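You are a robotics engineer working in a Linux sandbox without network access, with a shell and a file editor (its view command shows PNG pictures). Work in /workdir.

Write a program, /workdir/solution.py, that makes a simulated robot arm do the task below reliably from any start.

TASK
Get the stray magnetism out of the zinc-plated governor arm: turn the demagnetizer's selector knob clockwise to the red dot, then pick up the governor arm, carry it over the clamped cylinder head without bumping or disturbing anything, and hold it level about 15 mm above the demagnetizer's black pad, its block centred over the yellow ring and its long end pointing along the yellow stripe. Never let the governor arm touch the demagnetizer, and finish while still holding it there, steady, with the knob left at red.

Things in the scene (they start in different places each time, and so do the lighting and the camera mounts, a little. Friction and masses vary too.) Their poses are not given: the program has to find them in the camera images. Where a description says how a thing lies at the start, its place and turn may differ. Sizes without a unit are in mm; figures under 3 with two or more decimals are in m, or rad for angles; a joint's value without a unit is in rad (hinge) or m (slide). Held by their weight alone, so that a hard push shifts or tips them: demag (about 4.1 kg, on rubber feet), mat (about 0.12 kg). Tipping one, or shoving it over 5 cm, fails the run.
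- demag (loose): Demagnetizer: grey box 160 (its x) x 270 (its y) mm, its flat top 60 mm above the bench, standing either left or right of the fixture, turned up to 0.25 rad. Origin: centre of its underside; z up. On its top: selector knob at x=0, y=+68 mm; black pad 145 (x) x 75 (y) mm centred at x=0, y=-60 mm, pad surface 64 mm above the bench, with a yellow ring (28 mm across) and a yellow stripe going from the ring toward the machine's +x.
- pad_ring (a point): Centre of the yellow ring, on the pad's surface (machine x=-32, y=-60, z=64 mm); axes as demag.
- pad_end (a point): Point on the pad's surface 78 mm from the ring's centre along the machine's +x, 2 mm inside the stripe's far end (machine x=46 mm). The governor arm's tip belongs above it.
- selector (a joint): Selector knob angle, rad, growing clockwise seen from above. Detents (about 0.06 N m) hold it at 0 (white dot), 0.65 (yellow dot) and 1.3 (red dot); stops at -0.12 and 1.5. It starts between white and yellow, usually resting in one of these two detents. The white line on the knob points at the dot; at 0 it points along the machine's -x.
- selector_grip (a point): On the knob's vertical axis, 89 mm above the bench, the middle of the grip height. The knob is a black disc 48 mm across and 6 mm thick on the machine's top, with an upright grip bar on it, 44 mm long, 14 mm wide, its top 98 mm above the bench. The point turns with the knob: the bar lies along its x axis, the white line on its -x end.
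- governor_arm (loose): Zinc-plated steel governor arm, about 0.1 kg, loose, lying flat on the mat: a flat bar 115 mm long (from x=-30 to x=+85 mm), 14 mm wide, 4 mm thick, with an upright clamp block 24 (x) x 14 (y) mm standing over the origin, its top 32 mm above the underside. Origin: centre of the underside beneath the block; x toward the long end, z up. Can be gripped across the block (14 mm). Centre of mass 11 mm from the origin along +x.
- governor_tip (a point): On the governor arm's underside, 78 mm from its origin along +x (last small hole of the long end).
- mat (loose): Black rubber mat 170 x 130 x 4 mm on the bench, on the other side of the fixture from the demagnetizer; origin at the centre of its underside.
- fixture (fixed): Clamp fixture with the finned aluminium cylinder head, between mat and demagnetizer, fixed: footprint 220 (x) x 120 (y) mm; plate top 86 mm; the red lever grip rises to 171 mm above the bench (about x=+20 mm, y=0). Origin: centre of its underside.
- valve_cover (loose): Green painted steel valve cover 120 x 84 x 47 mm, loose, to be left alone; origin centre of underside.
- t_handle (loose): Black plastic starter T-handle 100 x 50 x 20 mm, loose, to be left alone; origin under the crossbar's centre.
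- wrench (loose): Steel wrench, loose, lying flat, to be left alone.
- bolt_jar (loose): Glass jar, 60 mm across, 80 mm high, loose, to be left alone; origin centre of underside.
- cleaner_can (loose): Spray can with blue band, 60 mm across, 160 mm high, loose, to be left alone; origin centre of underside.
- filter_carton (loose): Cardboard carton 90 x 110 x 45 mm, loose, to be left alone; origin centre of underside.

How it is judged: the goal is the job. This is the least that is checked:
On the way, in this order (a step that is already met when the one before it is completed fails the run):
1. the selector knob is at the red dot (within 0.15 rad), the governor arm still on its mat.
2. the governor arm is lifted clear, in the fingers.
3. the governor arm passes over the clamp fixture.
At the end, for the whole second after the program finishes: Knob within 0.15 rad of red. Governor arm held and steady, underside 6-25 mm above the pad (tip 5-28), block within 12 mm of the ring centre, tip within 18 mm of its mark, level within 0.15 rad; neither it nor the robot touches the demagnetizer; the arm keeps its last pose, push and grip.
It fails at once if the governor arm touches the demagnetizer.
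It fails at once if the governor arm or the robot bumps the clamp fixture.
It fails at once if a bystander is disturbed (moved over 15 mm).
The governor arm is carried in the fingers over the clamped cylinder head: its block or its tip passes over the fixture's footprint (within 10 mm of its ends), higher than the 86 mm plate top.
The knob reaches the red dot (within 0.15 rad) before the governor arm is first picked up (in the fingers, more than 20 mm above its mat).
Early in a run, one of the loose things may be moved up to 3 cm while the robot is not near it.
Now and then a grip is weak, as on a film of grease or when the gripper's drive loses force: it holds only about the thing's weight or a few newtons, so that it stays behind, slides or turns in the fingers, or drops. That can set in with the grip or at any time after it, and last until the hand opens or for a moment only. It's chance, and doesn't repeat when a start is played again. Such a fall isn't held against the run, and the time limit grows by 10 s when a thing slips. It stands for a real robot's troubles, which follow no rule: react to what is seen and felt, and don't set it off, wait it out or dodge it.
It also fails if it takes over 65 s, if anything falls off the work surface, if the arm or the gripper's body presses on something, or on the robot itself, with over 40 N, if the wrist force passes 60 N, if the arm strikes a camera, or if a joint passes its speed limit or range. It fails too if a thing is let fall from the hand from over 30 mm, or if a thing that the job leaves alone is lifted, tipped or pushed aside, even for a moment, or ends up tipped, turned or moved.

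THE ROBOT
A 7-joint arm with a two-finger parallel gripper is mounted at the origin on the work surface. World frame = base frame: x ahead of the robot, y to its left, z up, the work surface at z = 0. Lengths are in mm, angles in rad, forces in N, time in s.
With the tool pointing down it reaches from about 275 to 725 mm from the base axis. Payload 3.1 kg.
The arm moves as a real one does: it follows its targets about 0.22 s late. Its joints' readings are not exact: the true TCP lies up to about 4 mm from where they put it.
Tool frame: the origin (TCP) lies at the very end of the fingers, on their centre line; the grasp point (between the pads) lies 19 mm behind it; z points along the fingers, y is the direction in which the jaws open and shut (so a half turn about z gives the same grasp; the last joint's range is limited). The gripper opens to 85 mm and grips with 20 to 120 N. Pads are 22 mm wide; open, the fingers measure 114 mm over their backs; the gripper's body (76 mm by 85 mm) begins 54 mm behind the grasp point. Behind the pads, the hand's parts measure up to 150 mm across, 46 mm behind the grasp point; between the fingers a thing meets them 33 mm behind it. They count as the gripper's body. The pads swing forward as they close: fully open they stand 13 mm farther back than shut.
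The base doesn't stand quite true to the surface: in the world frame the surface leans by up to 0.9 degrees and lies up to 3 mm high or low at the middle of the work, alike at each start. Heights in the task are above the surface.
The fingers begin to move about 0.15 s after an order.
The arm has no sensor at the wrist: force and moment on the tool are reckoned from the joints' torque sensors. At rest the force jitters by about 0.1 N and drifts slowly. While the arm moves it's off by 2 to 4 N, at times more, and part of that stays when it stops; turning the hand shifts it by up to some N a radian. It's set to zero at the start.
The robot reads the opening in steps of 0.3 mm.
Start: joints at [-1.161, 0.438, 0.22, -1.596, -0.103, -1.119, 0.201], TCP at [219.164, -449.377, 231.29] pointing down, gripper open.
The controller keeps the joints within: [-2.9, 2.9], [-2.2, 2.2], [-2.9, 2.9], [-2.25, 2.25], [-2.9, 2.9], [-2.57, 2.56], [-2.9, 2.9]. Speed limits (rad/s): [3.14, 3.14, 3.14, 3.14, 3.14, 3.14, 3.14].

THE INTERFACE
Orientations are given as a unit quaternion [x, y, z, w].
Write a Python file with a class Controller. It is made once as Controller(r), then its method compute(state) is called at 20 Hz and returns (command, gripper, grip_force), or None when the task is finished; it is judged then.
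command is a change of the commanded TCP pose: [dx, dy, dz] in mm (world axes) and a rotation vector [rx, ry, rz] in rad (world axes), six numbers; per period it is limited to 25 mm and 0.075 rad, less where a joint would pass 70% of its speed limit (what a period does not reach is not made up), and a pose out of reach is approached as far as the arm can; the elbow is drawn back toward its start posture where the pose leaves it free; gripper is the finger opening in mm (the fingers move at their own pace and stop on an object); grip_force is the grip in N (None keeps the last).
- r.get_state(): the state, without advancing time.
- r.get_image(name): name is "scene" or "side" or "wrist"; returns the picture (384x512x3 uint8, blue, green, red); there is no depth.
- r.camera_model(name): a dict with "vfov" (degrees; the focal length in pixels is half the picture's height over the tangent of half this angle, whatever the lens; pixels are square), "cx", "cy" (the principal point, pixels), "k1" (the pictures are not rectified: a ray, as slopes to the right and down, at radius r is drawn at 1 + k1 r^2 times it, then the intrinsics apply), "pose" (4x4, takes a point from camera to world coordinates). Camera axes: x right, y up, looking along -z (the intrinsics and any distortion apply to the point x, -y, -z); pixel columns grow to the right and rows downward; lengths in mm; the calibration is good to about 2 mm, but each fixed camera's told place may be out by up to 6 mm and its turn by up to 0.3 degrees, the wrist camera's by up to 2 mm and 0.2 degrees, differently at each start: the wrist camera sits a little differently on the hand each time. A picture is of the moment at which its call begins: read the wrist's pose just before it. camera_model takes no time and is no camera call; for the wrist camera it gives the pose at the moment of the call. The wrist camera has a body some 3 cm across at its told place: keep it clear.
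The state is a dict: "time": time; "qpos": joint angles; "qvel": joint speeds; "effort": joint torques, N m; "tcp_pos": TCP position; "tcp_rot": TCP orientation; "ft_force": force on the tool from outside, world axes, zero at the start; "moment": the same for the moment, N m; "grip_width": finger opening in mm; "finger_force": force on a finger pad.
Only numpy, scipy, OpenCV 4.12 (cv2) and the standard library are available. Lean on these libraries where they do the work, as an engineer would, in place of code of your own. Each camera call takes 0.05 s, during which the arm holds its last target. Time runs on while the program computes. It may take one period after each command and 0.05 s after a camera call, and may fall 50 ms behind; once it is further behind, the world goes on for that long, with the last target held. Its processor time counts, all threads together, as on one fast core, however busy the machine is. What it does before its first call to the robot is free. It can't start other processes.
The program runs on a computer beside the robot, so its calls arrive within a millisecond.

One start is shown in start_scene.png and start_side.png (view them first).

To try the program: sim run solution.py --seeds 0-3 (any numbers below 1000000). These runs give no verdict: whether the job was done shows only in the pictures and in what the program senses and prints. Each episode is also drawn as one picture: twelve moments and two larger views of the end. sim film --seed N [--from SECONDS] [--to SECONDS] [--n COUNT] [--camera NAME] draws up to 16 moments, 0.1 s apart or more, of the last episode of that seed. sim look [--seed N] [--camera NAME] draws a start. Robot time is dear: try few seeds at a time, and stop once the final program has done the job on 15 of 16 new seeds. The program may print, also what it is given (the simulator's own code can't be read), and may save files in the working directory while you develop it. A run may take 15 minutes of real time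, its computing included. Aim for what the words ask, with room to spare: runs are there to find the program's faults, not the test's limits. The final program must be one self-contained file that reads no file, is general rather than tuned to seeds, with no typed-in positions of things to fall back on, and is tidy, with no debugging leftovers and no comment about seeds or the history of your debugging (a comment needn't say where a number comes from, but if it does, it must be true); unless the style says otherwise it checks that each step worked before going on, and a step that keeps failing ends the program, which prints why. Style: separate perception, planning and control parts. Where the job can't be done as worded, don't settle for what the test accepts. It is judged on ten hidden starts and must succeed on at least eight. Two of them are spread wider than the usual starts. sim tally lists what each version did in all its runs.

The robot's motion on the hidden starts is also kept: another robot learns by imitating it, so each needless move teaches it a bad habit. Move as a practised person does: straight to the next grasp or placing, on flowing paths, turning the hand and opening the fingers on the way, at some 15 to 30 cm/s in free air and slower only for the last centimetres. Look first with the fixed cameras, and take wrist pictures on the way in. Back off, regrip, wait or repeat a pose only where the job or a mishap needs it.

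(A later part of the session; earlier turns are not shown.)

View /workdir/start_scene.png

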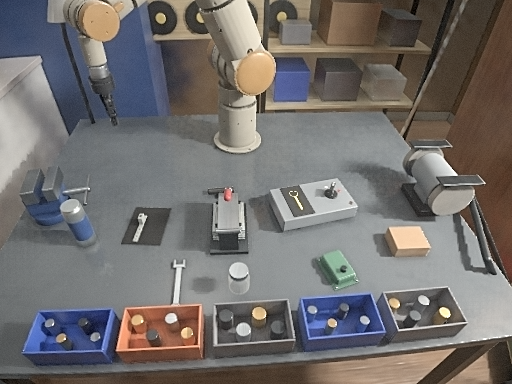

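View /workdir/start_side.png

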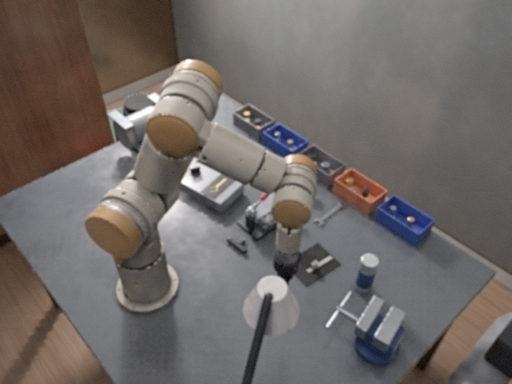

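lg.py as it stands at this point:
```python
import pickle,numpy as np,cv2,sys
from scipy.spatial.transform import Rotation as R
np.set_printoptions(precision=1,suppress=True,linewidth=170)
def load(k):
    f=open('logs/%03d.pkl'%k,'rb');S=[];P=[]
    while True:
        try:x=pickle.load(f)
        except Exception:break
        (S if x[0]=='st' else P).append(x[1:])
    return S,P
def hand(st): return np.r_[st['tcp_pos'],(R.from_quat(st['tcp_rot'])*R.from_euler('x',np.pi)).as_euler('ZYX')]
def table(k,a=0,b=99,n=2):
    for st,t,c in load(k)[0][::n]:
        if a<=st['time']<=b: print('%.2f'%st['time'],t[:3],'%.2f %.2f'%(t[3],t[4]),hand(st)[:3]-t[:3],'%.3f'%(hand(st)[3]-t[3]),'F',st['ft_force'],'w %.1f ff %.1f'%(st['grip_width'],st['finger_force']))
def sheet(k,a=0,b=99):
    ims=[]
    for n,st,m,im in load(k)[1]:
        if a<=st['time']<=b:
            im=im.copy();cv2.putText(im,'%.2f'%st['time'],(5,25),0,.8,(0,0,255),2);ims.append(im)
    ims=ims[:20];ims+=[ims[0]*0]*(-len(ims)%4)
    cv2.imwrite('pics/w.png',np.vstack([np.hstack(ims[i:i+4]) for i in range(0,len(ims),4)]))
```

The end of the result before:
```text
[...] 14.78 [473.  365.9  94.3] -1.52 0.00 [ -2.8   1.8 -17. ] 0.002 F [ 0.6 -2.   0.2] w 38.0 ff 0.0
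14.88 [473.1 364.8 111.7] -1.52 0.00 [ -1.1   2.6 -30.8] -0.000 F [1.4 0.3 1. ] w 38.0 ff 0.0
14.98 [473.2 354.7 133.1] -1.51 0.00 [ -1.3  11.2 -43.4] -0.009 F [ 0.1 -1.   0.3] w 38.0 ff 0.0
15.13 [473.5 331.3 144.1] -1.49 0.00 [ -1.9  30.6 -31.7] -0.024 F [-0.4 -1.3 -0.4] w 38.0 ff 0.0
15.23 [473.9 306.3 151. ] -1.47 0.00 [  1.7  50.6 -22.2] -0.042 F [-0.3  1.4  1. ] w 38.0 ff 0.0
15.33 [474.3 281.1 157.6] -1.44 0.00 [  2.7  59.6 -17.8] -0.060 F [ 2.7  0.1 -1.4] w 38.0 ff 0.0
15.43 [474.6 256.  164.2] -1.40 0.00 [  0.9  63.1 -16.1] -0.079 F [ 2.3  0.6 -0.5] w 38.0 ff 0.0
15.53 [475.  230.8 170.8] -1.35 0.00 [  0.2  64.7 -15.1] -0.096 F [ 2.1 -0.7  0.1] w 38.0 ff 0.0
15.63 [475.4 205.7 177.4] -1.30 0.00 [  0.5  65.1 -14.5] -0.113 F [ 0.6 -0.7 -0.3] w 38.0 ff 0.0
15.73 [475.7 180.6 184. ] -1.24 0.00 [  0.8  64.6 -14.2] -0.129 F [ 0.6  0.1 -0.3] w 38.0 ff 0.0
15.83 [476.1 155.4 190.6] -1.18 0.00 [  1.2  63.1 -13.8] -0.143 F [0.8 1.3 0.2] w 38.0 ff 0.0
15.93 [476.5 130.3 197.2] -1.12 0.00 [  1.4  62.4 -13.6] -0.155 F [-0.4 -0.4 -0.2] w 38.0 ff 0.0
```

```bash
cd /workdir; python3 -c "
from lg import *
table(7,3.6,11.2,2);sheet(7,3,12)"
```

View /workdir/pics/w.png

```text
3.73 [494.  349.4 137.9] -0.90 0.00 [-20.2 -56.4  25.8] 0.015 F [ 0.3 -0.8 -1.7] w 38.0 ff 0.0
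3.83 [496.7 352.9 113.7] -0.93 0.00 [-16.  -39.3  44.1] 0.042 F [ 0.  -3.8  1. ] w 38.0 ff 0.0
3.93 [497.1 353.   97.9] -0.93 0.00 [ -8.2 -18.8  48.2] 0.030 F [ 1.4 -1.1  1.5] w 38.0 ff 0.0
4.08 [497.7 353.   87.5] -0.91 0.00 [-7.6 -4.9 31.7] -0.008 F [ 0.9 -0.6  0. ] w 38.0 ff 0.0
4.18 [498.  353.   82.2] -0.90 0.00 [-4.6 -2.4 24.8] -0.020 F [ 0.1 -1.2  0.5] w 38.0 ff 0.0
4.28 [498.  353.   79.6] -0.90 0.00 [-2.3 -1.6 16.4] -0.017 F [-0.1 -1.9  0.2] w 38.0 ff 0.0
4.38 [498.  353.   78.4] -0.90 0.00 [-1.4 -1.1  9.5] -0.010 F [ 0.4 -1.3  1.8] w 38.0 ff 0.0
4.48 [498.  353.   78.4] -0.90 0.00 [-0.6 -0.7  4.8] -0.005 F [1.  0.  2.3] w 38.0 ff 0.0
4.58 [498.  353.   78.4] -0.90 0.00 [ 0.4 -0.6  2.5] -0.002 F [ 1.3 -1.5  2.5] w 38.0 ff 0.0
4.68 [498.  353.   78.4] -0.90 0.00 [ 1.2 -0.6  1.6] 0.000 F [ 1.6 -1.6  2.4] w 38.0 ff 0.0
4.78 [498.  353.   78.4] -0.90 0.00 [ 0.1 -2.5  1. ] -0.000 F [-3.5 -8.9 11.7] w 24.9 ff 4.6
4.88 [498.  353.   78.4] -0.90 0.00 [ 0.5 -1.7  0.8] -0.001 F [-1.5 -3.8  4. ] w 9.9 ff 1.6
4.98 [498.  353.   78.4] -0.90 0.00 [-0.2 -1.   0.5] 0.000 F [-2.4 -4.6  5.5] w 2.0 ff 14.9
5.08 [498.  353.   78.4] -0.90 0.00 [-0.1 -1.   0.4] -0.000 F [-3.3 -4.5  6.7] w 2.0 ff 14.8
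5.18 [498.  353.   78.4] -0.90 0.00 [-0.1 -1.   0.4] -0.000 F [-3.2 -4.5  7.1] w 2.0 ff 14.9
5.28 [498.  353.   78.4] -0.90 0.00 [-0.1 -1.   0.4] -0.000 F [-3.1 -4.6  7.2] w 2.0 ff 14.9
5.38 [498.  353.   78.4] -0.90 0.00 [-0.2 -1.   0.4] -0.000 F [-3.1 -4.6  7.3] w 2.0 ff 14.9
5.48 [498.  353.   78.4] -0.90 0.00 [-0.1 -1.   0.4] -0.000 F [-3.1 -4.7  7.2] w 2.0 ff 15.0
5.58 [498.  353.   78.4] -0.90 0.00 [-0.1 -1.   0.4] -0.000 F [-3.  -4.7  7.3] w 2.0 ff 15.0
5.68 [498.  353.   78.4] -0.90 0.00 [0.9 0.3 0.4] -0.000 F [ 0.8 -2.1  1. ] w 15.4 ff 0.0
5.78 [498.  353.   81.9] -0.90 0.00 [ 0.4  0.8 -3.4] -0.000 F [ 1.1 -2.2  1.4] w 30.2 ff 0.0
5.88 [498.  352.9  92.4] -0.90 0.00 [  0.4   0.8 -13.7] -0.000 F [ 1.  -2.1  1.4] w 38.0 ff 0.0
5.98 [498.  351.7 109.8] -0.90 0.00 [  0.2   2.4 -30.4] -0.001 F [ 1.8 -0.8  1.1] w 38.0 ff 0.0
6.08 [497.7 341.8 131.3] -0.89 0.00 [ -1.9  10.1 -47. ] -0.005 F [ 1.6 -1.3 -2.2] w 38.0 ff 0.0
6.18 [497.3 331.  138.2] -0.89 0.00 [ -0.7  20.1 -38. ] -0.007 F [-0.2 -1.6 -1. ] w 38.0 ff 0.0
6.33 [497.  331.4 138.3] -0.89 0.00 [ 3.3 13.1 -8.7] -0.002 F [ 0.5 -0.7  2. ] w 38.0 ff 0.0
6.43 [496.8 331.7 138.4] -0.89 0.00 [ 2.8  6.4 -1.9] -0.001 F [-0.1  1.2  0.5] w 38.0 ff 0.0
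6.58 [496.4 332.2 138.5] -0.89 0.00 [ 0.5  1.6 -1.6] -0.000 F [ 1.3 -0.   0.4] w 38.0 ff 0.0
6.68 [495.9 332.8 138.6] -0.89 0.00 [ 0.9 -0.3 -1.3] -0.002 F [ 2.  -0.4  0.3] w 38.0 ff 0.0
6.78 [495.1 333.8 138.8] -0.89 0.00 [ 1.8 -2.4 -1.2] -0.004 F [ 2.1 -0.7  0.4] w 38.0 ff 0.0
6.93 [494.  335.2 139. ] -0.89 0.00 [ 3.  -5.4 -1.2] -0.007 F [ 1.7 -0.9 -0.1] w 38.0 ff 0.0
7.03 [493.  336.5 139.3] -0.89 0.00 [ 2.8 -5.5 -1.4] -0.004 F [ 1.1 -1.5 -0.7] w 38.0 ff 0.0
7.18 [491.6 338.4 139.7] -0.89 0.00 [ 1.5 -4.6 -1.7] 0.001 F [ 0.7 -2.5 -0.6] w 38.0 ff 0.0
7.28 [490.1 340.3 140.2] -0.89 0.00 [ 2.2 -5.  -1.7] 0.001 F [ 0.2 -3.1 -1. ] w 38.0 ff 0.0
7.38 [488.5 342.5 140.6] -0.89 0.00 [ 3.3 -5.4 -1.3] -0.000 F [ 0.6 -3.1 -1. ] w 38.0 ff 0.0
7.53 [486.5 345.3 141. ] -0.89 0.00 [ 3.5 -5.3 -1. ] -0.003 F [ 0.5 -1.5 -0.7] w 38.0 ff 0.0
7.63 [484.8 347.5 141.2] -0.88 0.00 [ 4.2 -6.  -0.9] -0.005 F [ 0.6 -2.  -1.2] w 38.0 ff 0.0
7.78 [482.4 350.8 141.1] -0.88 0.00 [ 4.1 -5.8 -0.3] -0.008 F [-0.2 -1.9 -0.9] w 38.0 ff 0.0
7.88 [480.1 353.9 140.6] -0.84 0.00 [ 5.  -6.8  0.5] -0.050 F [ 0.  -2.1 -1.3] w 38.0 ff 0.0
7.98 [477.9 357.  139.1] -0.75 0.00 [ 5.6 -7.6  2. ] -0.125 F [ 0.2 -1.4 -1. ] w 38.0 ff 0.0
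8.13 [475.6 360.1 135.8] -0.63 0.00 [ 6.1 -7.   5.8] -0.206 F [-0.4 -0.4  0.2] w 38.0 ff 0.0
8.23 [474.4 361.7 132.3] -0.53 0.00 [ 5.  -5.6  8.5] -0.243 F [ 0.9 -2.1  0.3] w 38.0 ff 0.0
8.38 [473.4 363.1 127.3] -0.41 0.00 [ 0.  -0.9  9.6] -0.234 F [ 1.1 -2.3 -0.5] w 38.0 ff 0.0
8.48 [473.  363.9 123.1] -0.32 0.00 [-0.4 -0.2 11.7] -0.240 F [ 1.5 -1.2  0.6] w 38.0 ff 0.0
8.58 [472.8 364.4 119. ] -0.27 0.00 [-0.6  0.6 13.1] -0.199 F [ 0.7 -1.   0.1] w 38.0 ff 0.0
8.73 [473.  365.  114.8] -0.25 0.00 [-0.8  1.5 14.2] -0.099 F [ 0.1 -2.   1.1] w 38.0 ff 0.0
8.83 [473.2 365.3 112. ] -0.25 0.00 [-0.6  2.  14.9] -0.054 F [-0.6 -2.5  2.2] w 38.0 ff 0.0
8.98 [473.6 365.8 108.5] -0.24 0.00 [-0.9  2.4 11.6] -0.024 F [-0.  -2.9  0.9] w 38.0 ff 0.0
9.08 [473.8 366.  105.8] -0.23 0.00 [-1.7  2.2  9.5] -0.019 F [ 0.2 -0.9  1.2] w 38.0 ff 0.0
9.18 [473.9 366.1 103.5] -0.23 0.00 [-0.4  0.3  7.8] -0.014 F [ 0.6 -1.   2.4] w 38.0 ff 0.0
9.28 [473.8 366.1 101.5] -0.23 0.00 [ 0.8 -2.   6.3] -0.011 F [ 0.3 -1.2  2.7] w 38.0 ff 0.0
9.38 [473.8 366.1  99.6] -0.23 0.00 [ 1.3 -2.8  5.3] -0.007 F [ 0.  -2.   2.8] w 38.0 ff 0.0
9.48 [473.8 366.1  97.9] -0.23 0.00 [ 0.7 -2.4  4.5] -0.002 F [-0.2 -2.2  2.3] w 38.0 ff 0.0
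9.58 [473.8 366.2  96.3] -0.23 0.00 [-0.3 -2.1  3.7] 0.000 F [-0.4 -2.4  1.9] w 38.0 ff 0.0
9.68 [473.8 366.2  94.8] -0.23 0.00 [-0.4 -1.2  3.6] 0.000 F [ 0.4 -2.1  2.2] w 38.0 ff 0.0
9.78 [473.8 366.2  93.4] -0.23 0.00 [-0.1 -0.6  3.7] -0.000 F [ 0.9 -1.9  2.1] w 38.0 ff 0.0
9.88 [473.8 366.2  92. ] -0.23 0.00 [-0.1 -0.3  3.6] -0.000 F [ 0.2 -1.6  1.8] w 38.0 ff 0.0
9.98 [473.8 366.2  90.7] -0.23 0.00 [-0.1 -0.2  3.4] -0.000 F [ 0.8 -2.   1.2] w 38.0 ff 0.0
10.08 [473.8 366.2  89.5] -0.23 0.00 [-0.1 -0.1  3.3] -0.001 F [ 0.9 -2.2  0.8] w 38.0 ff 0.0
10.18 [473.8 366.2  88.3] -0.23 0.00 [-0.  -0.1  3.1] -0.001 F [ 1.1 -2.   0.5] w 38.0 ff 0.0
10.28 [473.8 366.2  87.2] -0.23 0.00 [-0. -0.  3.] -0.001 F [ 1.3 -2.2  0.3] w 38.0 ff 0.0
10.38 [473.8 366.2  86.2] -0.23 0.00 [-0.  -0.   2.8] -0.001 F [ 1.5 -2.2  0.5] w 38.0 ff 0.0
10.48 [473.8 366.2  85.2] -0.23 0.00 [-0.   0.   2.6] -0.001 F [ 1.2 -1.2  0.3] w 38.0 ff 0.0
10.58 [473.8 366.2  84.3] -0.23 0.00 [-0.   0.   2.5] -0.001 F [ 1.2 -1.4  0. ] w 38.0 ff 0.0
10.68 [473.8 366.2  83.5] -0.23 0.00 [-0.   0.   2.3] -0.001 F [ 1.  -1.4  0.3] w 38.0 ff 0.0
10.78 [473.8 366.2  82.7] -0.23 0.00 [-0.   0.   2.2] -0.001 F [ 0.9 -1.7  1.1] w 38.0 ff 0.0
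10.88 [473.8 366.2  82. ] -0.23 0.00 [-0.   0.1  1.9] -0.001 F [ 0.7 -1.7  1.5] w 38.0 ff 0.0
10.98 [473.8 366.2  81.4] -0.23 0.00 [-0.   0.1  1.8] -0.001 F [ 0.6 -1.5  1.5] w 38.0 ff 0.0
11.08 [473.8 366.2  80.8] -0.23 0.00 [-0.   0.   1.7] -0.001 F [ 1.  -1.7  1.2] w 38.0 ff 0.0
11.18 [473.8 366.2  80.4] -0.23 0.00 [0.  0.  1.4] -0.001 F [ 1.  -1.7  0.6] w 38.0 ff 0.0
```

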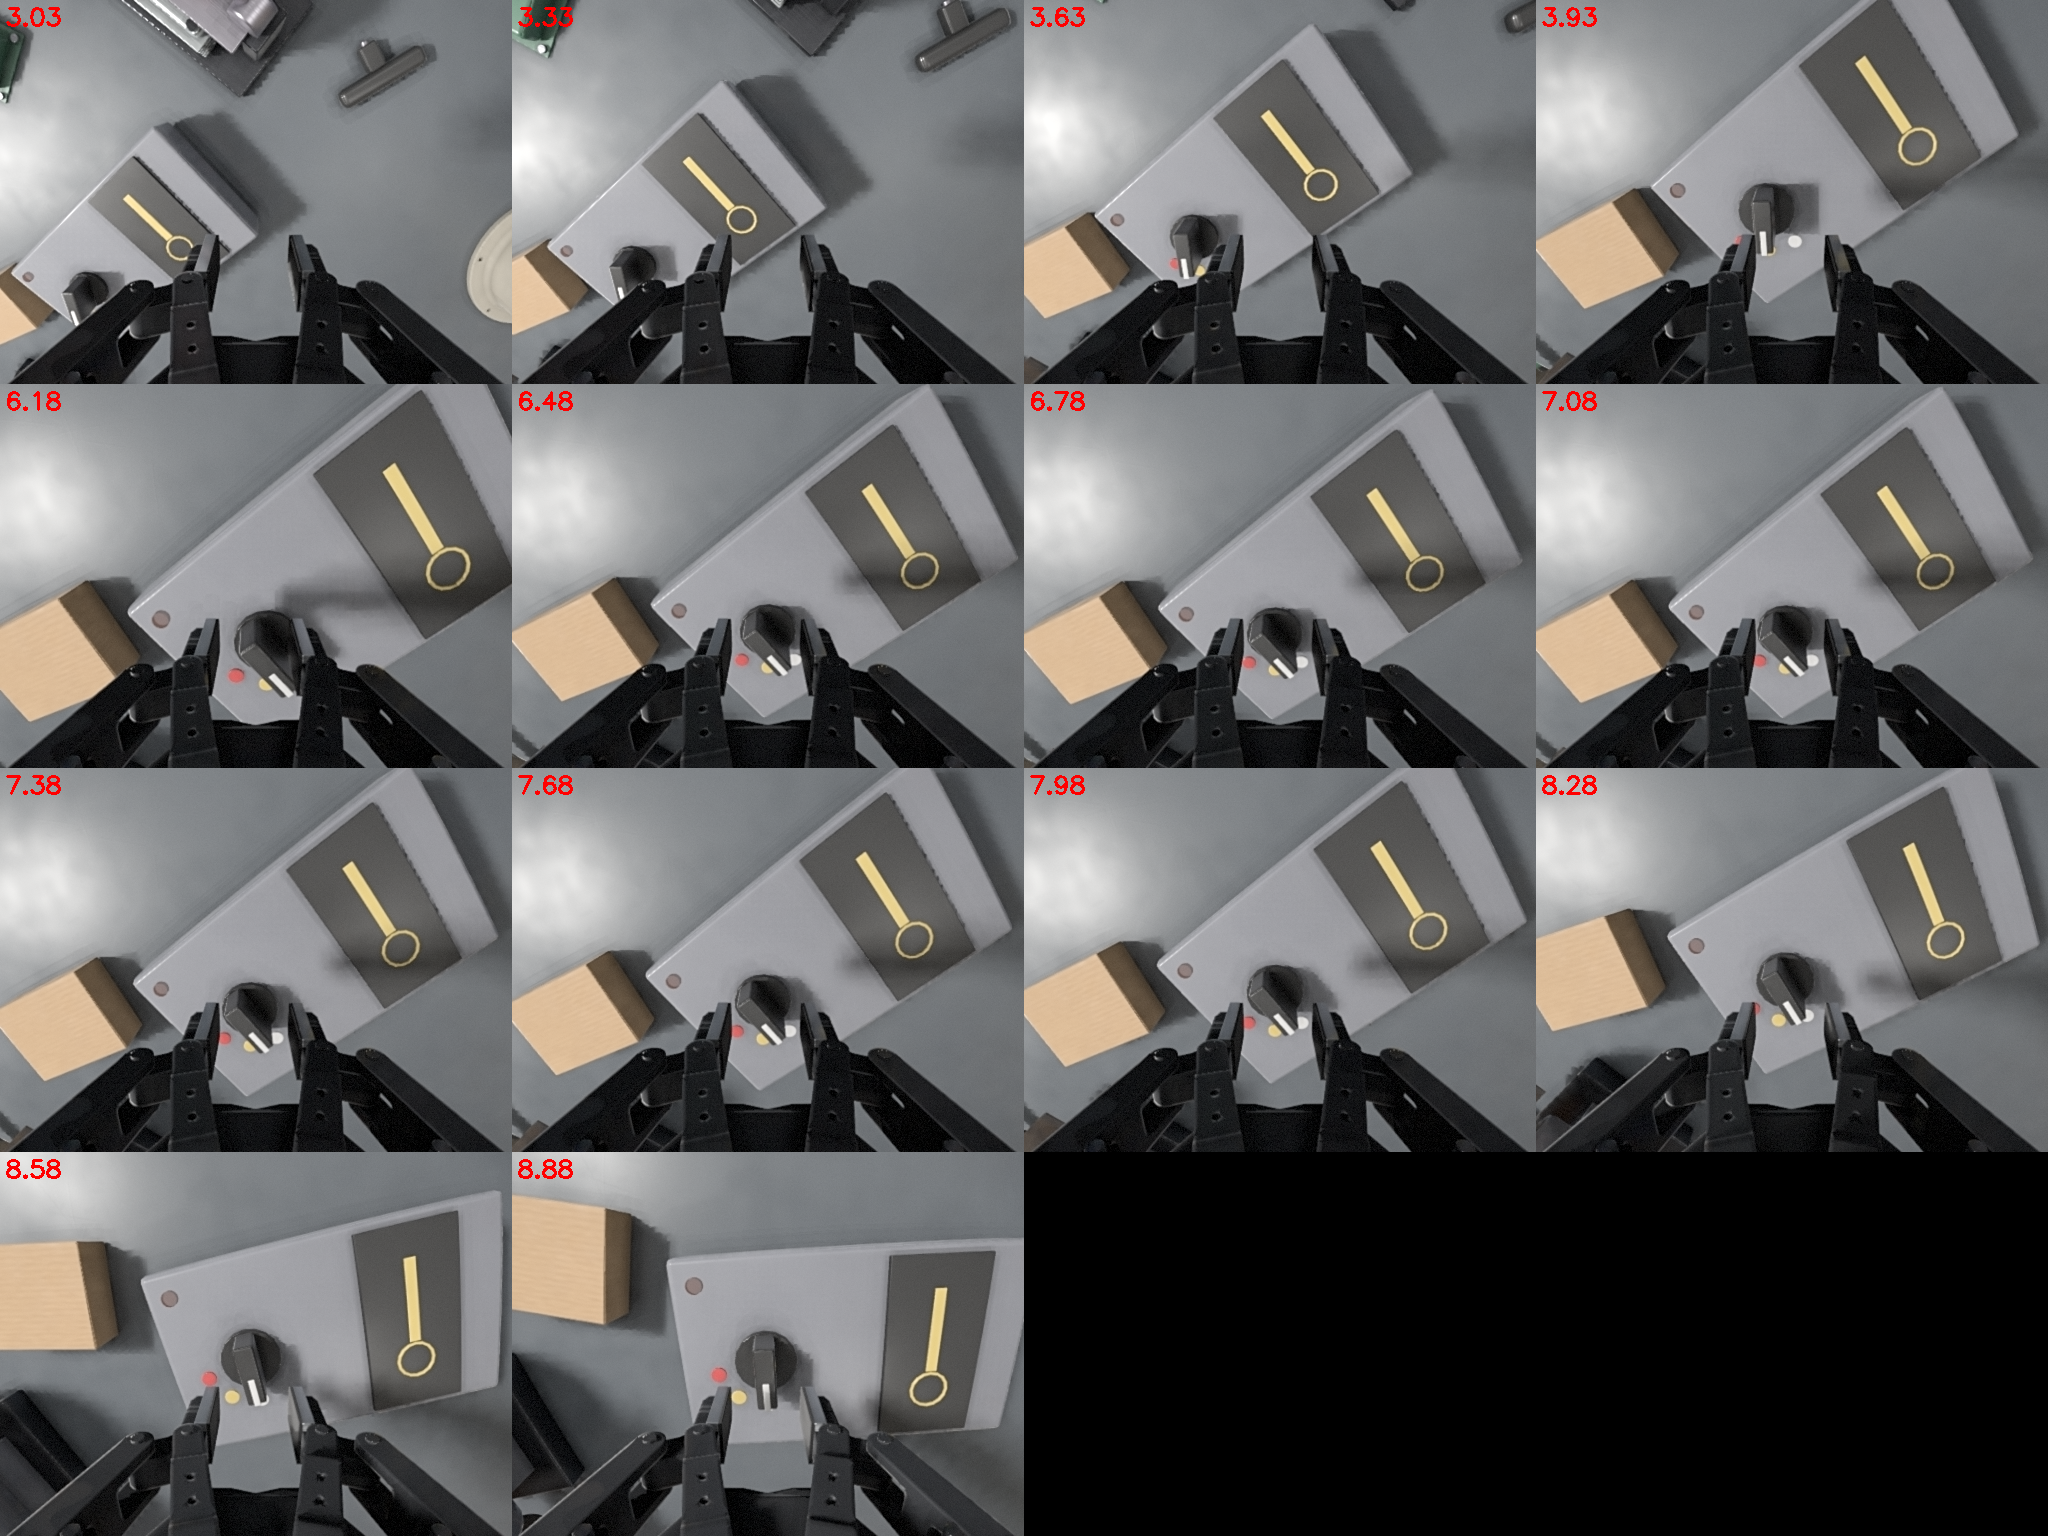

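```bash
cd /workdir; cat > t4.py <<'E'
exec(open('solution.py').read())
from lg import *
for k in map(int,sys.argv[1:]):
    S,P=load(k);de,g,fx=survey(View(P[0][3],P[0][2]));print(k,de[:4],g[:4])
    for n,st,m,im in P[1:]:
        if st['time']>10.5: break
        h=hand(st);v=View(im,m,[to_world(h,b) for b in hand_solids(st['grip_width'])])
        r=refind(v,DEMAG,de)
        if r is not None:
            print('  %.2f'%st['time'],h[:3],r[:3],'%.0f'%np.linalg.norm(h[:3]-r[:3]),'SHIFT' if np.linalg.norm(r-de)>8 else '');de=r
E
python3 t4.py 3 7 1 2 4 5 6
```

```text
3 [479.7 289.6   0.   -0.2] [ 479.2 -263.5    4.    -0.2]
  3.33 [440.2 193.7 186.7] [481.3 287.1   0.2] 213 
  3.62 [464.8 265.7 170. ] [481.9 286.8   0.8] 171 
  4.28 [494.2 353.7 116.1] [456.7 298.3   1. ] 133 SHIFT
  7.33 [470.7 363.9 102. ] [455.4 298.3   0.8] 122 
7 [479.7 289.6   0.   -0.2] [ 479.2 -263.5    4.    -0.2]
  3.33 [440.2 193.7 186.7] [481.2 287.1   0.2] 212 
  3.63 [464.8 265.7 170. ] [482.  286.7   0.9] 171 
  3.93 [488.8 334.2 146.2] [482.8 286.6   1.4] 153 
  6.18 [496.6 351.1 100.2] [456.6 298.3   1.2] 119 SHIFT
  6.48 [498.1 336.5 136.9] [456.5 298.2   0.8] 147 
  6.78 [496.9 331.4 137.6] [456.6 298.2   1. ] 146 
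  7.08 [494.8 332.  137.9] [456.7 298.2   0.9] 146 
  7.38 [491.8 337.1 139.2] [456.7 298.2   1.1] 148 
  7.68 [488.2 342.6 140.5] [456.9 298.2   1.2] 149 
  7.98 [483.5 349.3 141.1] [456.8 298.2   1. ] 151 
  8.28 [476.9 357.9 139.7] [457.4 298.5   1. ] 152 
  8.58 [472.3 365.  132.1] [458.1 299.2   1.3] 147 
  8.88 [472.7 367.5 125. ] [458.5 299.7   1.6] 142 
1 [453.8 236.6   0.   -0.1] [ 430.4 -354.2    4.    -0.3]
  2.79 [382.7  66.8 199.2] [454.3 235.    4.4] 267 
  3.09 [406.2 135.5 185.3] [479.1 232.2   4.4] 218 SHIFT
  3.39 [432.2 207.  171.8] [480.8 231.9   6.2] 174 
  3.69 [469.7 275.4 152.8] [481.3 232.    3.8] 156 
  6.94 [484.8 298.5 105.9] [479.9 231.6   3. ] 123 
2 [ 422.2 -284.1    0.     0.2] [368.2 324.4   4.    0.4]
  1.29 [ 270.8 -387.   208.9] [ 425.6 -286.2    2.2] 277 
  1.59 [ 298.9 -353.8  196.7] [ 425.8 -286.8    2.7] 241 
  1.89 [ 330.2 -318.   184.4] [ 426.5 -287.1    2.9] 208 
  2.19 [ 362.8 -283.6  175.5] [ 426.9 -287.5    3.3] 184 
  2.49 [ 393.8 -247.9  160.6] [ 427.4 -287.5    4.2] 165 
  2.79 [ 415.1 -222.8  129.2] [ 427.9 -287.9    4.4] 141 
  6.54 [ 413.7 -218.5   98.4] [ 427.9 -289.6    3.9] 119 
  8.59 [ 419.1 -220.   161.9] [ 413.9 -295.8    4.5] 175 SHIFT
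4 [539.7 349.1   0.   -0.2] [ 499.9 -228.8    4.     0.2]
  3.34 [467.3 190.6 199.3] [565.2 334.4  -0.7] 265 SHIFT
  3.64 [493.5 257.6 184.6] [566.2 333.8  -0.3] 213 
  3.94 [521.3 329.2 168.7] [567.3 333.5  -0.1] 175 
  4.24 [550.5 392.5 149.3] [568.2 333.4  -0.3] 162 
  7.09 [578.6 401.4  99.5] [567.3 333.2  -0.1] 121 
  8.24 [580.4 399.7 156.8] [568.3 333.4   0.3] 170 
5 [530.7 234.2   0.   -0.1] [ 445.8 -332.2    4.    -0.4]
  2.89 [440.1  75.5 201.5] [534.5 238.7   1.4] 275 
  3.19 [468.1 141.3 186.6] [535.6 238.8   1.9] 220 
  3.49 [498.1 211.8 170.5] [536.8 238.6   3. ] 174 
  3.79 [530.  282.4 149. ] [537.8 238.8   3.7] 152 
  7.49 [537.5 302.3 105. ] [536.8 236.3   2.9] 122 
6 [548.1 369.6   0.    0.1] [ 537.4 -235.7    4.    -0.3]
  4.64 [543.2 437.6 117.4] [573.2 369.9   2.7] 136 SHIFT
  7.64 [565.7 438.6 102.7] [572.1 369.8   3. ] 121 
  8.79 [568.8 437.6 162.7] [573.2 369.6   2.9] 174
```

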